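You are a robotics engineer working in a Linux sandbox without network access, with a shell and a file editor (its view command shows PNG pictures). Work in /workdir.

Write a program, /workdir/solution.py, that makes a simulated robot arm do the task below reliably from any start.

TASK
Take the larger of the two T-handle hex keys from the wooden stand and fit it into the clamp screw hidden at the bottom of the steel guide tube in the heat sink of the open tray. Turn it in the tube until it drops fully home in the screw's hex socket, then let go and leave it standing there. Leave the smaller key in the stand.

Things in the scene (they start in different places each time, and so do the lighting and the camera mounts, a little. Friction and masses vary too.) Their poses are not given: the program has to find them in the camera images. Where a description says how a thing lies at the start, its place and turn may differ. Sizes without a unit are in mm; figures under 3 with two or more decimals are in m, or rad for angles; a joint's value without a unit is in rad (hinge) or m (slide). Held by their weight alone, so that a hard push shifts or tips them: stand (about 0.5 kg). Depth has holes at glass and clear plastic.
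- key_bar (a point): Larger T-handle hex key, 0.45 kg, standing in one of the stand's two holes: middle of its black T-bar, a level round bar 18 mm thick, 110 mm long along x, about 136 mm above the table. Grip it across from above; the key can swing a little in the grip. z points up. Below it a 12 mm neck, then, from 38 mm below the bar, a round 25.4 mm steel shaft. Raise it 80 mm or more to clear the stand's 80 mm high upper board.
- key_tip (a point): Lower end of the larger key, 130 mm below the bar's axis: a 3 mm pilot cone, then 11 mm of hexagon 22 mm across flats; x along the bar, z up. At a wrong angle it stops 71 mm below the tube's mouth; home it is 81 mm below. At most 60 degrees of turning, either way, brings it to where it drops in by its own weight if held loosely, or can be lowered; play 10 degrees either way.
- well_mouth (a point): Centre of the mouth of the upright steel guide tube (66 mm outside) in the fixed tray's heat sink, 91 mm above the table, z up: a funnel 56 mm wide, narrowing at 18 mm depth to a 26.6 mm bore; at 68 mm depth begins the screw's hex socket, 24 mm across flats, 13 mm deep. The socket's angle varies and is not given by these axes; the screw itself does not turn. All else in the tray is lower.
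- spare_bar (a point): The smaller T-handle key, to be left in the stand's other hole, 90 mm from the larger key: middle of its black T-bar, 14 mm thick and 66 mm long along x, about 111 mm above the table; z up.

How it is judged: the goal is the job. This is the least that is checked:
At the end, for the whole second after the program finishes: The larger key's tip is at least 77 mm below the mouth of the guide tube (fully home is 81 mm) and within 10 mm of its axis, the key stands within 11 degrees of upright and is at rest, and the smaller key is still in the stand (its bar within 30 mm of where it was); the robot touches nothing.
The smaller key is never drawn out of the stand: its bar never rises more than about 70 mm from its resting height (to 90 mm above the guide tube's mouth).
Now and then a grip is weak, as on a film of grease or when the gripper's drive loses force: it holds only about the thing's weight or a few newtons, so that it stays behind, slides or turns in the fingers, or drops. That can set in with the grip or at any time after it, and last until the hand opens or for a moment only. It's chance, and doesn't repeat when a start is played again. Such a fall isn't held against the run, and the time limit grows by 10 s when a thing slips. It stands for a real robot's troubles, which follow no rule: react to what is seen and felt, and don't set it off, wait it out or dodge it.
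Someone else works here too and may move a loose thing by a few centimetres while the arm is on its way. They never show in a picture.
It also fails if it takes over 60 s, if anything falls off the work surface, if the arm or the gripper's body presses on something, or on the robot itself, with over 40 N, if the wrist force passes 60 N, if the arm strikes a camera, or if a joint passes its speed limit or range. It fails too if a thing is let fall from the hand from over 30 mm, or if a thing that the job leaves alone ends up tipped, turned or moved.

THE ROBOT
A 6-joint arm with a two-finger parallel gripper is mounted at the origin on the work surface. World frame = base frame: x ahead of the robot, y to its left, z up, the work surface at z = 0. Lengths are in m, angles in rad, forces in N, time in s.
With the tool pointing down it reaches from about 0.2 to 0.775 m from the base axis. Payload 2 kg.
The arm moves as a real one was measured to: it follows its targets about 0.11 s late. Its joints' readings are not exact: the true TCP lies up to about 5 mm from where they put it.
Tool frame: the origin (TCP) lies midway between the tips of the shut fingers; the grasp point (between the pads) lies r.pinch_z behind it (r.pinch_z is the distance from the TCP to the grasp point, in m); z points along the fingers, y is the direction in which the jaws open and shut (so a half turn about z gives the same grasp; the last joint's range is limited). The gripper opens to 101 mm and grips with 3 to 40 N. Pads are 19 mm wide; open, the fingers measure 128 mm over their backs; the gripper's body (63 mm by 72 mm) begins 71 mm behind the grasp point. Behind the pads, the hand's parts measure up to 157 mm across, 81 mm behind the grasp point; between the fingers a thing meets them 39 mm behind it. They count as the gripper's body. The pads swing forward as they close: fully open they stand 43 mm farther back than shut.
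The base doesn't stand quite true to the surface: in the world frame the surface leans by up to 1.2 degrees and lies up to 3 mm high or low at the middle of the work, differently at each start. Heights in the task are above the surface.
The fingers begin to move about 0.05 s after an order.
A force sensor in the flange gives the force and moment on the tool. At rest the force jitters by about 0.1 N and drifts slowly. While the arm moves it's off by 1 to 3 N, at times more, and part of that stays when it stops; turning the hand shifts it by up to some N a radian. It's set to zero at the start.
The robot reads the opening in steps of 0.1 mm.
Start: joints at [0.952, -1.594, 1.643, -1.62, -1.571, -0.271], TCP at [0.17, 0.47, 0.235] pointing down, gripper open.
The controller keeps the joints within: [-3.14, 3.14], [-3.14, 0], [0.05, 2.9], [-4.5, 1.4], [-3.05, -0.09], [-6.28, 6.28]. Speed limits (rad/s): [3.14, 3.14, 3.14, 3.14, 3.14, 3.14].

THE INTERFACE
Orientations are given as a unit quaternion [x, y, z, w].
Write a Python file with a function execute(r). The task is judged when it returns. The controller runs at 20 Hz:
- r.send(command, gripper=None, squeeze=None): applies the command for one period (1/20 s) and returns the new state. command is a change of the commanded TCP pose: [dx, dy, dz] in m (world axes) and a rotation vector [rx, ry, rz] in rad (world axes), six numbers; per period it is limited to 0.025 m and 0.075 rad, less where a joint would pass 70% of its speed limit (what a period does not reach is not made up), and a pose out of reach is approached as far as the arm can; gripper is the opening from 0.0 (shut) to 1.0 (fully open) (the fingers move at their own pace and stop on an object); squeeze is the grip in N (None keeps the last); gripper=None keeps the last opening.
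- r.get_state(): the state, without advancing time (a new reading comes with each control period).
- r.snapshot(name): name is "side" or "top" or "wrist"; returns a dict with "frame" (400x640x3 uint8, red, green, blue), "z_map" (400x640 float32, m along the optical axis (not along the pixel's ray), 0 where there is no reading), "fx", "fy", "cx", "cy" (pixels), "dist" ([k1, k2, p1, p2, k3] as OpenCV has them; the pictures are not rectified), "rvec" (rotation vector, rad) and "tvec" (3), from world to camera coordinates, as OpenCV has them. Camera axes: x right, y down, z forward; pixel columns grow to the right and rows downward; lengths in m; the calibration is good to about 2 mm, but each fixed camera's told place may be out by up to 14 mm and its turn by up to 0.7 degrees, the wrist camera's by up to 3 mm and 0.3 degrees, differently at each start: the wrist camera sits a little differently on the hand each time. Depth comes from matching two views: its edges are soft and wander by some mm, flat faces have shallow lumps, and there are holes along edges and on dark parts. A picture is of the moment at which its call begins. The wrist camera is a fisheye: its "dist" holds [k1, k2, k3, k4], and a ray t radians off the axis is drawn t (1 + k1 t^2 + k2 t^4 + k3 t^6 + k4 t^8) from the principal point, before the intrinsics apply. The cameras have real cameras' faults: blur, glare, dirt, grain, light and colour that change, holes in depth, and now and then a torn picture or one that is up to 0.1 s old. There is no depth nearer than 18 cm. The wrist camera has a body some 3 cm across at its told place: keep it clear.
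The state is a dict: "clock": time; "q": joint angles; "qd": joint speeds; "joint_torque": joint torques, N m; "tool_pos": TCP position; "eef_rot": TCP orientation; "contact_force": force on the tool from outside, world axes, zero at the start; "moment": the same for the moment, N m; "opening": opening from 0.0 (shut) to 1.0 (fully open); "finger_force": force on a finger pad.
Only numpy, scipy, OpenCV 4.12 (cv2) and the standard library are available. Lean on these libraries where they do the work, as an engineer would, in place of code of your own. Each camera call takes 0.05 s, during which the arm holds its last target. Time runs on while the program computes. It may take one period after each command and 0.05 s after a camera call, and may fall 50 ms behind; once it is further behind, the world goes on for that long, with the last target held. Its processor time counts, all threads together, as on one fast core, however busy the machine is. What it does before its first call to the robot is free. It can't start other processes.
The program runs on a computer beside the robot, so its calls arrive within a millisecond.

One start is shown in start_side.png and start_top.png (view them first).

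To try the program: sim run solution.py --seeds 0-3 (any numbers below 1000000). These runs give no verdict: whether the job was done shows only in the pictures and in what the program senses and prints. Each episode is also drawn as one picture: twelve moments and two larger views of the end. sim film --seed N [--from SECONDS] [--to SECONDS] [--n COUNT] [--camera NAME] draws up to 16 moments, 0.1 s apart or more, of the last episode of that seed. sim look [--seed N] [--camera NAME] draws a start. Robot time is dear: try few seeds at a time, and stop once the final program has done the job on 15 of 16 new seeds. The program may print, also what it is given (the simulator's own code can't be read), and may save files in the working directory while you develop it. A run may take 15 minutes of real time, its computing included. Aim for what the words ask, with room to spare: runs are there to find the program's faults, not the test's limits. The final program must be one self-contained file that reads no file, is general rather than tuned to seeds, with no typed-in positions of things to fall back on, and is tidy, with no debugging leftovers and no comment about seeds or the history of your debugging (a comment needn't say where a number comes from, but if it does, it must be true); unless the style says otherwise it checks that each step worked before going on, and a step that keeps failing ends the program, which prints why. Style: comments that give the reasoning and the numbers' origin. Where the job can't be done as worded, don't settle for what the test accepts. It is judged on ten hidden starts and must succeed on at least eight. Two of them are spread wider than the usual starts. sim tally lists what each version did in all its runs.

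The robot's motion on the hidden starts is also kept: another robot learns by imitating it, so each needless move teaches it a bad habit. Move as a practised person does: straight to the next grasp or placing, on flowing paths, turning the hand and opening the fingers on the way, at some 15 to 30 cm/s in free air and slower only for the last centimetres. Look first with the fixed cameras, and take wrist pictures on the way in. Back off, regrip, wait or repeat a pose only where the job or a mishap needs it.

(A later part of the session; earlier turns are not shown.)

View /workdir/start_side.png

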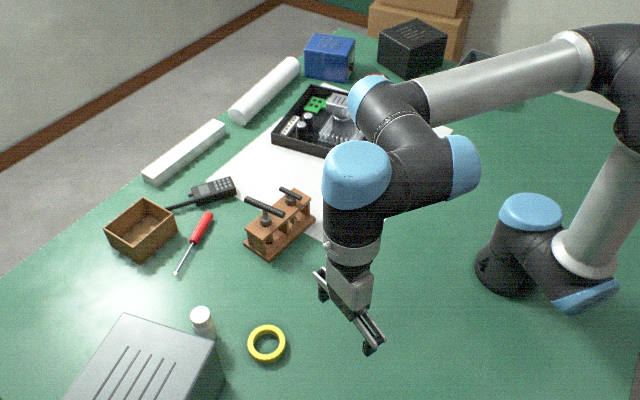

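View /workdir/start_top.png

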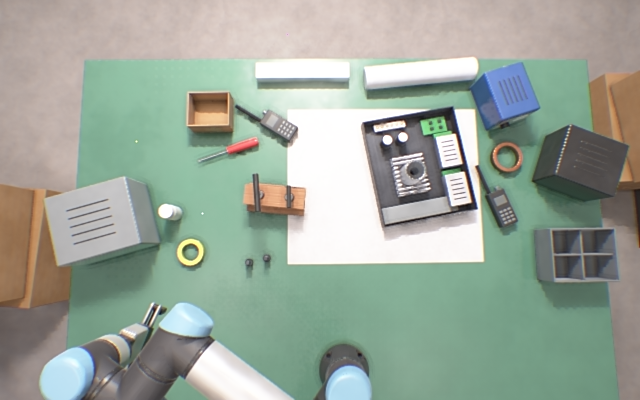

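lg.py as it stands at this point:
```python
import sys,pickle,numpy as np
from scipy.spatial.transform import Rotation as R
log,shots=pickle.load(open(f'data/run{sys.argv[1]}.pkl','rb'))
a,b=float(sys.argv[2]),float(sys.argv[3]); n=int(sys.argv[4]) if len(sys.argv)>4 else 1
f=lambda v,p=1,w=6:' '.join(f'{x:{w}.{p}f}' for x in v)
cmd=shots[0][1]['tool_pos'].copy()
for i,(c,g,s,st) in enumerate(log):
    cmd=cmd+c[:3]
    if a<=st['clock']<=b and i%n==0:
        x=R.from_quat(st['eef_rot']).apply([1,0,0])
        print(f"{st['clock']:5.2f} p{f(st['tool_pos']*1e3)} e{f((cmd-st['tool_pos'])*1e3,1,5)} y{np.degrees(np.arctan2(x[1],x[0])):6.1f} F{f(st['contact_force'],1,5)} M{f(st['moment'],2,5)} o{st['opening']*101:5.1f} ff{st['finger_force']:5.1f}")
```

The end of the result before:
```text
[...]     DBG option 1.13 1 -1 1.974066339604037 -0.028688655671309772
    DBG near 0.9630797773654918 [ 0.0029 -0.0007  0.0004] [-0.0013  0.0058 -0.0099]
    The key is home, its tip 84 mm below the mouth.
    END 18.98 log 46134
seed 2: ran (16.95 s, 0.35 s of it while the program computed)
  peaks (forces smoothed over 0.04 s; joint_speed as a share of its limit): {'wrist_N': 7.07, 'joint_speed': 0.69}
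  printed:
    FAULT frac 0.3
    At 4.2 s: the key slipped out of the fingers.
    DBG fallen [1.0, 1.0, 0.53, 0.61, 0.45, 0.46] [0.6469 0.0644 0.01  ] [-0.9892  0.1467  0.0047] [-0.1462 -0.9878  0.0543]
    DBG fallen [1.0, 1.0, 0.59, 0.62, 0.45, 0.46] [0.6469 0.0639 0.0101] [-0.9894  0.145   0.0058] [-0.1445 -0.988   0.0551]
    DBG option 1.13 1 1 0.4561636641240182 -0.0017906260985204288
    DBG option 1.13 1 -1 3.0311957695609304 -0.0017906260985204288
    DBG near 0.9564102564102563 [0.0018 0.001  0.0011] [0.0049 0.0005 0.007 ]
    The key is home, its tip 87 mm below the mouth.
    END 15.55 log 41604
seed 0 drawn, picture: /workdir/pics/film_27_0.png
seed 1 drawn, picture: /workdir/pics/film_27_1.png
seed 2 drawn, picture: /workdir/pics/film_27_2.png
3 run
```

```bash
cd /workdir; sim film --seed 0 --from 4 --to 24 --n 16; python3 lg.py 65711 12 18 3; echo; python3 lg.py 41604 10 13.5 2; echo; python3 lg.py 46134 2.6 3.6
```

View /workdir/pics/film_27_2.png

```text
picture: /workdir/pics/part_0_0.png
12.12 p 535.4 -129.7  195.3 e  0.5  -0.3  -5.2 y-113.1 F -1.9 -13.9   2.2 M 2.43 -1.32 -0.02 o 22.5 ff 40.1
12.27 p 535.6 -129.8  188.5 e  0.3  -0.3  -0.1 y-115.2 F -3.9 -12.7   2.3 M 2.46 -1.32 -0.07 o 22.5 ff 40.1
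12.42 p 535.8 -129.8  183.9 e  0.1  -0.2  -5.9 y-115.9 F -4.1 -12.6   3.3 M 2.31 -1.23 -0.07 o 22.5 ff 40.1
12.57 p 535.8 -129.9  174.0 e  0.2  -0.2  -6.5 y-115.9 F -2.7 -11.9   3.6 M 2.34 -1.29 -0.02 o 22.5 ff 40.1
12.72 p 535.7 -129.9  163.8 e  0.2  -0.2  -5.3 y-115.9 F -3.0 -13.5   3.0 M 2.39 -1.31 -0.03 o 22.5 ff 40.1
12.87 p 535.8 -129.9  155.9 e  0.2  -0.2  -4.2 y-115.9 F -2.2 -12.7   5.5 M 2.09 -1.24  0.07 o 22.5 ff 40.4
13.02 p 536.2 -129.9  149.9 e -0.2  -0.1  -2.0 y-116.1 F  2.2 -11.2   9.0 M 1.41 -1.38  0.72 o 22.5 ff 40.9
13.17 p 536.5 -129.8  148.1 e -0.1  -0.1  -0.3 y-116.1 F  1.3  -9.9   9.0 M 1.65 -1.49  0.66 o 22.5 ff 41.0
13.32 p 536.9 -129.6  147.7 e -0.1  -0.1  -0.2 y-116.1 F  0.7 -10.9   8.7 M 1.67 -1.36  0.48 o 22.5 ff 41.0
13.47 p 537.2 -129.4  147.4 e -0.1  -0.1  -0.2 y-116.1 F -0.4 -10.0   8.6 M 1.67 -1.32  0.42 o 22.5 ff 41.0
13.62 p 537.5 -129.2  147.1 e -0.1  -0.1  -0.2 y-116.1 F -0.2 -10.3   8.6 M 1.64 -1.29  0.41 o 22.5 ff 41.0
13.77 p 537.8 -129.1  146.9 e -0.1  -0.1  -0.2 y-116.1 F  0.1 -10.5   8.7 M 1.61 -1.25  0.41 o 22.5 ff 40.9
13.92 p 538.0 -129.0  146.6 e -0.1  -0.1  -0.2 y-116.1 F -0.4 -10.3   9.0 M 1.55 -1.21  0.37 o 22.5 ff 40.9
14.07 p 538.2 -128.8  146.4 e -0.1  -0.1  -0.2 y-116.1 F -0.6  -9.7   9.3 M 1.51 -1.15  0.31 o 22.5 ff 40.9
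14.22 p 538.4 -128.7  146.2 e -0.1  -0.1  -0.2 y-116.1 F -0.7 -10.0   9.4 M 1.50 -1.09  0.26 o 22.5 ff 40.9
14.37 p 538.6 -128.5  146.0 e -0.1  -0.1  -0.2 y-116.1 F -1.0  -9.9   9.5 M 1.47 -1.05  0.22 o 22.5 ff 40.9
14.52 p 538.8 -128.4  145.9 e -0.1  -0.1  -0.2 y-116.1 F -1.2 -10.1  10.3 M 1.28 -0.90  0.14 o 22.5 ff 40.9
14.67 p 538.9 -128.3  145.8 e -0.2  -0.2  -0.2 y-116.1 F -1.1 -10.3  10.2 M 1.27 -0.87  0.11 o 22.5 ff 40.9
14.82 p 538.9 -128.3  145.7 e -0.2  -0.2  -0.2 y-116.1 F -1.3 -10.2  10.3 M 1.18 -0.79  0.08 o 22.5 ff 41.0
14.97 p 538.9 -128.3  145.7 e -0.2  -0.2  -0.2 y-116.1 F -1.2 -10.3  10.6 M 1.15 -0.78  0.07 o 22.5 ff 41.0
15.12 p 538.9 -128.3  145.7 e -0.2  -0.2  -0.2 y-116.1 F -1.2 -10.2  10.6 M 1.11 -0.74  0.07 o 22.5 ff 41.0
15.27 p 539.0 -128.3  145.7 e -0.2  -0.2  -0.2 y-116.1 F -1.2 -10.2  10.8 M 1.11 -0.75  0.07 o 22.5 ff 41.0
15.42 p 539.0 -128.3  145.7 e -0.2  -0.2  -0.2 y-116.1 F -1.6 -10.3  10.6 M 1.14 -0.77  0.08 o 22.5 ff 41.0
15.57 p 539.0 -128.3  145.7 e -0.2  -0.2  -0.2 y-116.1 F -1.2 -10.1  10.6 M 1.11 -0.76  0.07 o 22.5 ff 41.0
15.72 p 538.9 -128.3  145.7 e -0.2  -0.2  -0.2 y-116.1 F -1.1 -10.2  10.6 M 1.13 -0.76  0.08 o 22.5 ff 41.0
15.87 p 538.9 -128.3  145.7 e -0.2  -0.2  -0.2 y-116.1 F -1.2 -10.1  10.6 M 1.14 -0.77  0.07 o 22.5 ff 41.0
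16.02 p 538.9 -128.3  145.7 e -0.2  -0.2  -0.2 y-116.1 F -1.2 -10.1  10.5 M 1.14 -0.78  0.08 o 22.5 ff 41.0
16.17 p 538.9 -128.3  145.7 e -0.2  -0.2  -0.2 y-116.1 F -1.1 -10.1  10.8 M 1.11 -0.75  0.07 o 22.5 ff 41.0
16.32 p 538.9 -128.3  145.7 e -0.2  -0.2   2.3 y-116.0 F -1.1 -10.4   8.8 M 1.54 -1.07  0.21 o 22.5 ff 40.9
16.47 p 538.4 -128.2  153.9 e  0.3  -0.2  16.6 y-115.8 F -3.2 -14.1   1.6 M 2.55 -1.37 -0.03 o 22.5 ff 40.2
16.62 p 538.6 -128.3  179.9 e  0.1  -0.2  20.6 y-115.9 F -3.4 -14.3   2.0 M 2.39 -1.28 -0.05 o 22.5 ff 40.2
16.77 p 538.7 -128.2  208.6 e  0.5   2.1  17.0 y-116.0 F -3.4 -14.2   3.3 M 2.23 -1.23 -0.00 o 22.5 ff 40.3
16.92 p 540.6 -119.8  231.6 e  3.3  14.6  11.8 y-116.0 F -2.8 -15.1   2.8 M 2.09 -1.19  0.04 o 22.5 ff 40.3
17.07 p 546.6  -94.1  244.4 e  5.1  23.5   0.3 y-116.1 F -3.1 -15.9   5.0 M 2.01 -1.13  0.00 o 22.5 ff 40.2
17.22 p 554.3  -59.4  242.8 e  4.4  20.6  -0.9 y-116.0 F -2.6 -13.7   2.4 M 2.44 -1.31 -0.07 o 22.5 ff 40.2
17.37 p 560.4  -31.6  241.4 e  2.9  13.2   0.4 y-115.9 F -2.3 -13.6   2.6 M 2.43 -1.30 -0.05 o 22.5 ff 40.2
17.52 p 564.1  -14.5  241.2 e  1.4   6.1   0.5 y-115.9 F -2.7 -12.3   1.6 M 2.45 -1.29 -0.07 o 22.5 ff 40.2
17.67 p 565.6   -7.6  241.2 e -0.2  -1.0  -0.5 y-115.9 F -3.6 -13.0   3.1 M 2.40 -1.27 -0.11 o 22.5 ff 40.2
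17.82 p 564.2  -13.8  237.5 e -3.4 -13.7  -5.6 y-116.0 F -2.4 -11.6   4.0 M 2.41 -1.26 -0.11 o 22.5 ff 40.2
17.97 p 558.2  -39.3  227.4 e -6.3 -24.8  -5.3 y-116.0 F -2.2 -10.6   4.2 M 2.50 -1.34 -0.04 o 22.5 ff 40.3

10.00 p 615.0  -25.4  219.9 e  4.5 -26.8   0.2 y  -9.2 F -4.3  -0.5  -1.8 M 0.06 -0.15 -0.05 o 23.2 ff 35.9
10.10 p 620.0  -52.0  219.5 e  4.6 -26.8   0.5 y  -9.4 F -1.8  -2.4  -3.9 M 0.11  0.16 -0.03 o 23.2 ff 35.9
10.20 p 625.1  -78.4  219.4 e  4.3 -25.4   0.6 y  -9.6 F -3.6  -2.6  -3.5 M 0.08  0.44 -0.03 o 23.2 ff 35.9
10.30 p 629.7 -102.8  219.3 e  3.4 -20.9   0.7 y  -9.8 F -1.3  -2.7  -4.9 M 0.06  0.72 -0.05 o 23.2 ff 35.9
10.40 p 633.4 -122.8  219.2 e  2.5 -15.8   0.8 y -10.0 F -3.6  -1.9  -4.3 M 0.11  1.00 -0.07 o 23.2 ff 35.9
10.50 p 636.2 -137.8  219.1 e  1.6 -10.7   0.9 y -10.2 F -3.4  -1.4  -3.3 M 0.18  1.26 -0.07 o 23.2 ff 35.9
10.60 p 638.2 -148.0  219.0 e  0.7  -6.0   1.0 y -10.3 F -3.3  -1.8  -4.0 M 0.25  1.52 -0.08 o 23.2 ff 35.9
10.70 p 639.3 -153.7  219.0 e -0.2  -1.9   1.0 y -10.6 F -2.0  -0.0  -4.0 M 0.31  1.79 -0.06 o 23.2 ff 36.0
10.80 p 639.8 -155.8  219.0 e -0.6   0.0   1.0 y -10.8 F -3.3  -1.6  -3.0 M 0.42  2.02 -0.02 o 23.2 ff 36.0
10.90 p 640.1 -156.3  218.0 e -0.9   0.6  -5.5 y -11.0 F -2.7  -1.6  -1.2 M 0.46  2.05  0.02 o 23.2 ff 36.0
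11.00 p 640.3 -156.5  210.6 e -1.1   0.8 -10.9 y -11.3 F -3.3  -1.5  -4.0 M 0.50  2.32  0.01 o 23.2 ff 36.1
11.10 p 639.8 -156.4  199.3 e -0.7   0.6  -7.7 y -11.6 F -4.9  -1.1  -4.9 M 0.58  2.69 -0.01 o 23.2 ff 36.1
11.20 p 639.4 -156.1  191.3 e -0.2   0.4  -3.3 y -11.8 F -3.5  -0.9  -4.6 M 0.61  2.78  0.00 o 23.2 ff 36.1
11.30 p 639.1 -155.9  187.5 e  0.1   0.2  -0.2 y -12.0 F -3.4  -1.0  -4.4 M 0.60  2.77  0.02 o 23.2 ff 36.1
11.40 p 639.1 -155.9  185.6 e  0.0   0.1  -5.3 y -11.9 F -3.5  -1.5  -3.1 M 0.55  2.50  0.00 o 23.2 ff 36.1
11.50 p 639.2 -155.8  180.1 e  0.0   0.1  -6.7 y -11.9 F -3.3  -1.8  -4.5 M 0.58  2.61  0.03 o 23.2 ff 36.1
11.60 p 639.2 -155.8  173.3 e  0.0   0.0  -6.9 y -11.9 F -3.5  -1.0  -4.5 M 0.58  2.63 -0.00 o 23.2 ff 36.1
11.70 p 639.2 -155.8  166.3 e  0.0   0.0  -6.3 y -11.9 F -3.2  -1.6  -4.2 M 0.59  2.66  0.02 o 23.2 ff 36.1
11.80 p 639.2 -155.8  160.1 e  0.0   0.0  -5.0 y -11.9 F -3.3  -1.0  -3.3 M 0.58  2.69  0.02 o 23.2 ff 36.1
11.90 p 639.1 -155.8  155.1 e  0.0   0.0  -4.4 y -11.9 F -3.3  -1.5  -3.5 M 0.58  2.65  0.02 o 23.2 ff 36.1
12.00 p 639.1 -155.8  150.5 e  0.0   0.0  -4.4 y -11.9 F -2.7  -1.9  -3.7 M 0.58  2.63  0.03 o 23.2 ff 36.1
12.10 p 639.1 -155.8  146.1 e  0.0   0.0  -4.4 y -11.9 F -3.4  -1.0  -5.0 M 0.58  2.64 -0.00 o 23.2 ff 36.1
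12.20 p 639.1 -155.8  141.5 e  0.0   0.0  -4.7 y -11.9 F -2.8  -1.9  -4.2 M 0.59  2.63  0.02 o 23.2 ff 36.1
12.30 p 639.3 -155.5  137.3 e -0.1  -0.2  -6.0 y -11.8 F -3.6   1.5  -3.4 M 1.13  2.65  0.75 o 23.2 ff 36.5
12.40 p 639.2 -155.1  131.3 e -0.1  -0.3  -5.9 y -11.9 F -3.6   2.6  -2.9 M 1.27  2.47  1.03 o 23.2 ff 36.6
12.50 p 639.3 -154.8  125.8 e -0.2  -0.3  -6.4 y -11.9 F -3.0   1.2  -4.5 M 1.38  2.70  1.15 o 23.2 ff 36.7
12.60 p 639.2 -154.5  119.3 e -0.1  -0.3  -6.0 y -11.9 F -5.0   1.7  -4.3 M 1.27  2.62  1.04 o 23.2 ff 36.7
12.70 p 639.1 -154.2  113.3 e -0.1  -0.3  -5.9 y -11.9 F -4.7   1.1  -2.6 M 1.19  2.66  0.96 o 23.2 ff 36.6
12.80 p 639.0 -154.0  107.3 e -0.1  -0.3  -3.5 y -11.9 F -4.8   2.4  -4.2 M 1.18  2.79  0.89 o 23.2 ff 36.6
12.90 p 639.0 -154.3  104.8 e -0.1   0.0  -1.0 y -11.9 F -3.8  -1.3  -0.8 M 0.35  1.59 -0.01 o 34.5 ff  0.0
13.00 p 638.9 -153.9  103.9 e -2.2   0.1   1.0 y -11.9 F -1.4   0.3  -3.8 M 0.84  2.21  0.57 o 47.1 ff  1.4
13.10 p 635.4 -153.2  105.4 e -9.8   1.7   4.8 y -11.9 F  0.8   1.4  -6.5 M 1.21  2.74  0.97 o 55.4 ff  2.3
13.20 p 625.1 -151.1  110.3 e-12.9   2.4   6.3 y -11.9 F -1.0  -0.1  -5.9 M 0.93  2.41  0.59 o 55.4 ff  1.8
13.30 p 612.6 -148.5  116.4 e-11.3   2.1   5.5 y -11.9 F -2.0   0.8  -4.3 M 0.87  2.37  0.52 o 55.4 ff  1.6
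13.40 p 601.8 -146.5  122.0 e -9.0   1.9   3.9 y -11.9 F -3.1  -1.9  -0.8 M 0.32  1.50 -0.01 o 55.6 ff  0.0
13.50 p 593.4 -144.8  126.3 e -6.6   1.5   2.5 y -11.8 F -3.1  -1.3  -0.6 M 0.35  1.54 -0.01 o 55.6 ff  0.0

 2.60 p 512.7  269.4  112.0 e  0.0   0.0  -0.2 y -13.1 F -8.1   1.4  -0.5 M 0.02  0.04 -0.05 o 31.4 ff  0.0
 2.65 p 512.7  269.4  111.9 e  0.0   0.0  -0.1 y -13.1 F -8.1   1.6   0.0 M 0.02  0.04 -0.05 o 25.1 ff  0.0
 2.70 p 512.7  269.4  111.8 e  0.0   0.0  -0.0 y -13.1 F -9.1  -0.6   2.0 M-0.71  0.30 -0.05 o 18.8 ff  1.2
 2.75 p 513.0  269.5  112.2 e -0.2  -0.0  -0.3 y -13.1 F -8.4   1.1   2.2 M-0.08  0.14 -0.05 o 16.4 ff 35.7
 2.80 p 512.9  269.5  112.1 e -0.2  -0.0  -0.3 y -13.1 F -8.7   1.3   2.6 M-0.05  0.12 -0.06 o 16.4 ff 35.8
 2.85 p 512.8  269.5  112.2 e -0.1   0.0   2.2 y -13.1 F -8.3   1.3   0.3 M-0.03  0.09 -0.04 o 16.4 ff 35.4
 2.90 p 512.5  269.4  112.8 e  0.2   0.1   6.6 y -13.1 F -9.0   1.5  -4.5 M-0.02  0.08 -0.04 o 16.4 ff 34.9
 2.95 p 512.3  269.3  115.4 e  0.4   0.1  11.5 y -13.1 F -9.2   0.7  -2.9 M-0.04  0.05 -0.06 o 17.0 ff 17.6
 3.00 p 512.3  269.3  120.4 e  0.4   0.1  16.4 y -13.1 F -8.7   0.4  -3.6 M-0.04  0.06 -0.05 o 17.1 ff 14.8
 3.05 p 512.4  269.3  127.8 e  0.3   0.1  19.0 y -13.1 F -7.7  -0.3  -3.4 M-0.05  0.07 -0.03 o 17.1 ff 12.1
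 3.10 p 512.7  269.4  137.1 e -0.0   0.0  19.8 y -13.1 F -7.8   0.6   6.0 M-0.07 -0.02 -0.05 o 12.9 ff  6.3
 3.15 p 512.9  269.5  146.9 e -0.2  -0.0  20.0 y -13.1 F -7.2   1.4  -0.0 M 0.03  0.05 -0.05 o  2.6 ff  0.0
 3.20 p 512.9  269.5  156.6 e -0.1  -0.0  17.7 y -13.1 F -6.3   1.1  -0.9 M 0.02  0.03 -0.06 o  0.1 ff  0.0
 3.25 p 513.0  269.5  165.7 e -0.3  -0.1  13.6 y -13.1 F -6.6   1.9  -0.9 M 0.03  0.06 -0.04 o  5.2 ff  0.0
 3.30 p 513.1  269.6  172.9 e -0.3  -0.1   8.9 y -13.1 F -8.4   1.0   0.3 M 0.01  0.05 -0.07 o 11.4 ff  0.0
 3.35 p 513.1  269.6  177.9 e -0.3  -0.1   3.9 y -13.1 F -8.8   0.5   0.3 M 0.02  0.06 -0.05 o 17.8 ff  0.0
 3.40 p 513.0  269.5  180.5 e -0.3  -0.1   1.3 y -13.1 F -7.9   0.7   1.1 M 0.01  0.05 -0.05 o 24.2 ff  0.0
 3.45 p 512.9  269.5  181.4 e -0.2  -0.0   0.4 y -13.1 F -8.0   1.6   0.5 M 0.02  0.05 -0.05 o 30.5 ff  0.0
 3.50 p 512.8  269.5  181.7 e -0.1  -0.0   0.1 y -13.1 F -7.5   1.6  -0.3 M 0.03  0.06 -0.04 o 36.9 ff  0.0
 3.55 p 512.7  269.5  181.9 e -0.0  -0.0   2.5 y -13.1 F -7.0   2.0  -0.9 M 0.02  0.06 -0.04 o 43.3 ff  0.0
 3.60 p 512.6  269.4  182.8 e  0.1   0.0   6.5 y -13.1 F -7.2   1.3  -2.0 M 0.02  0.06 -0.04 o 49.7 ff  0.0
```

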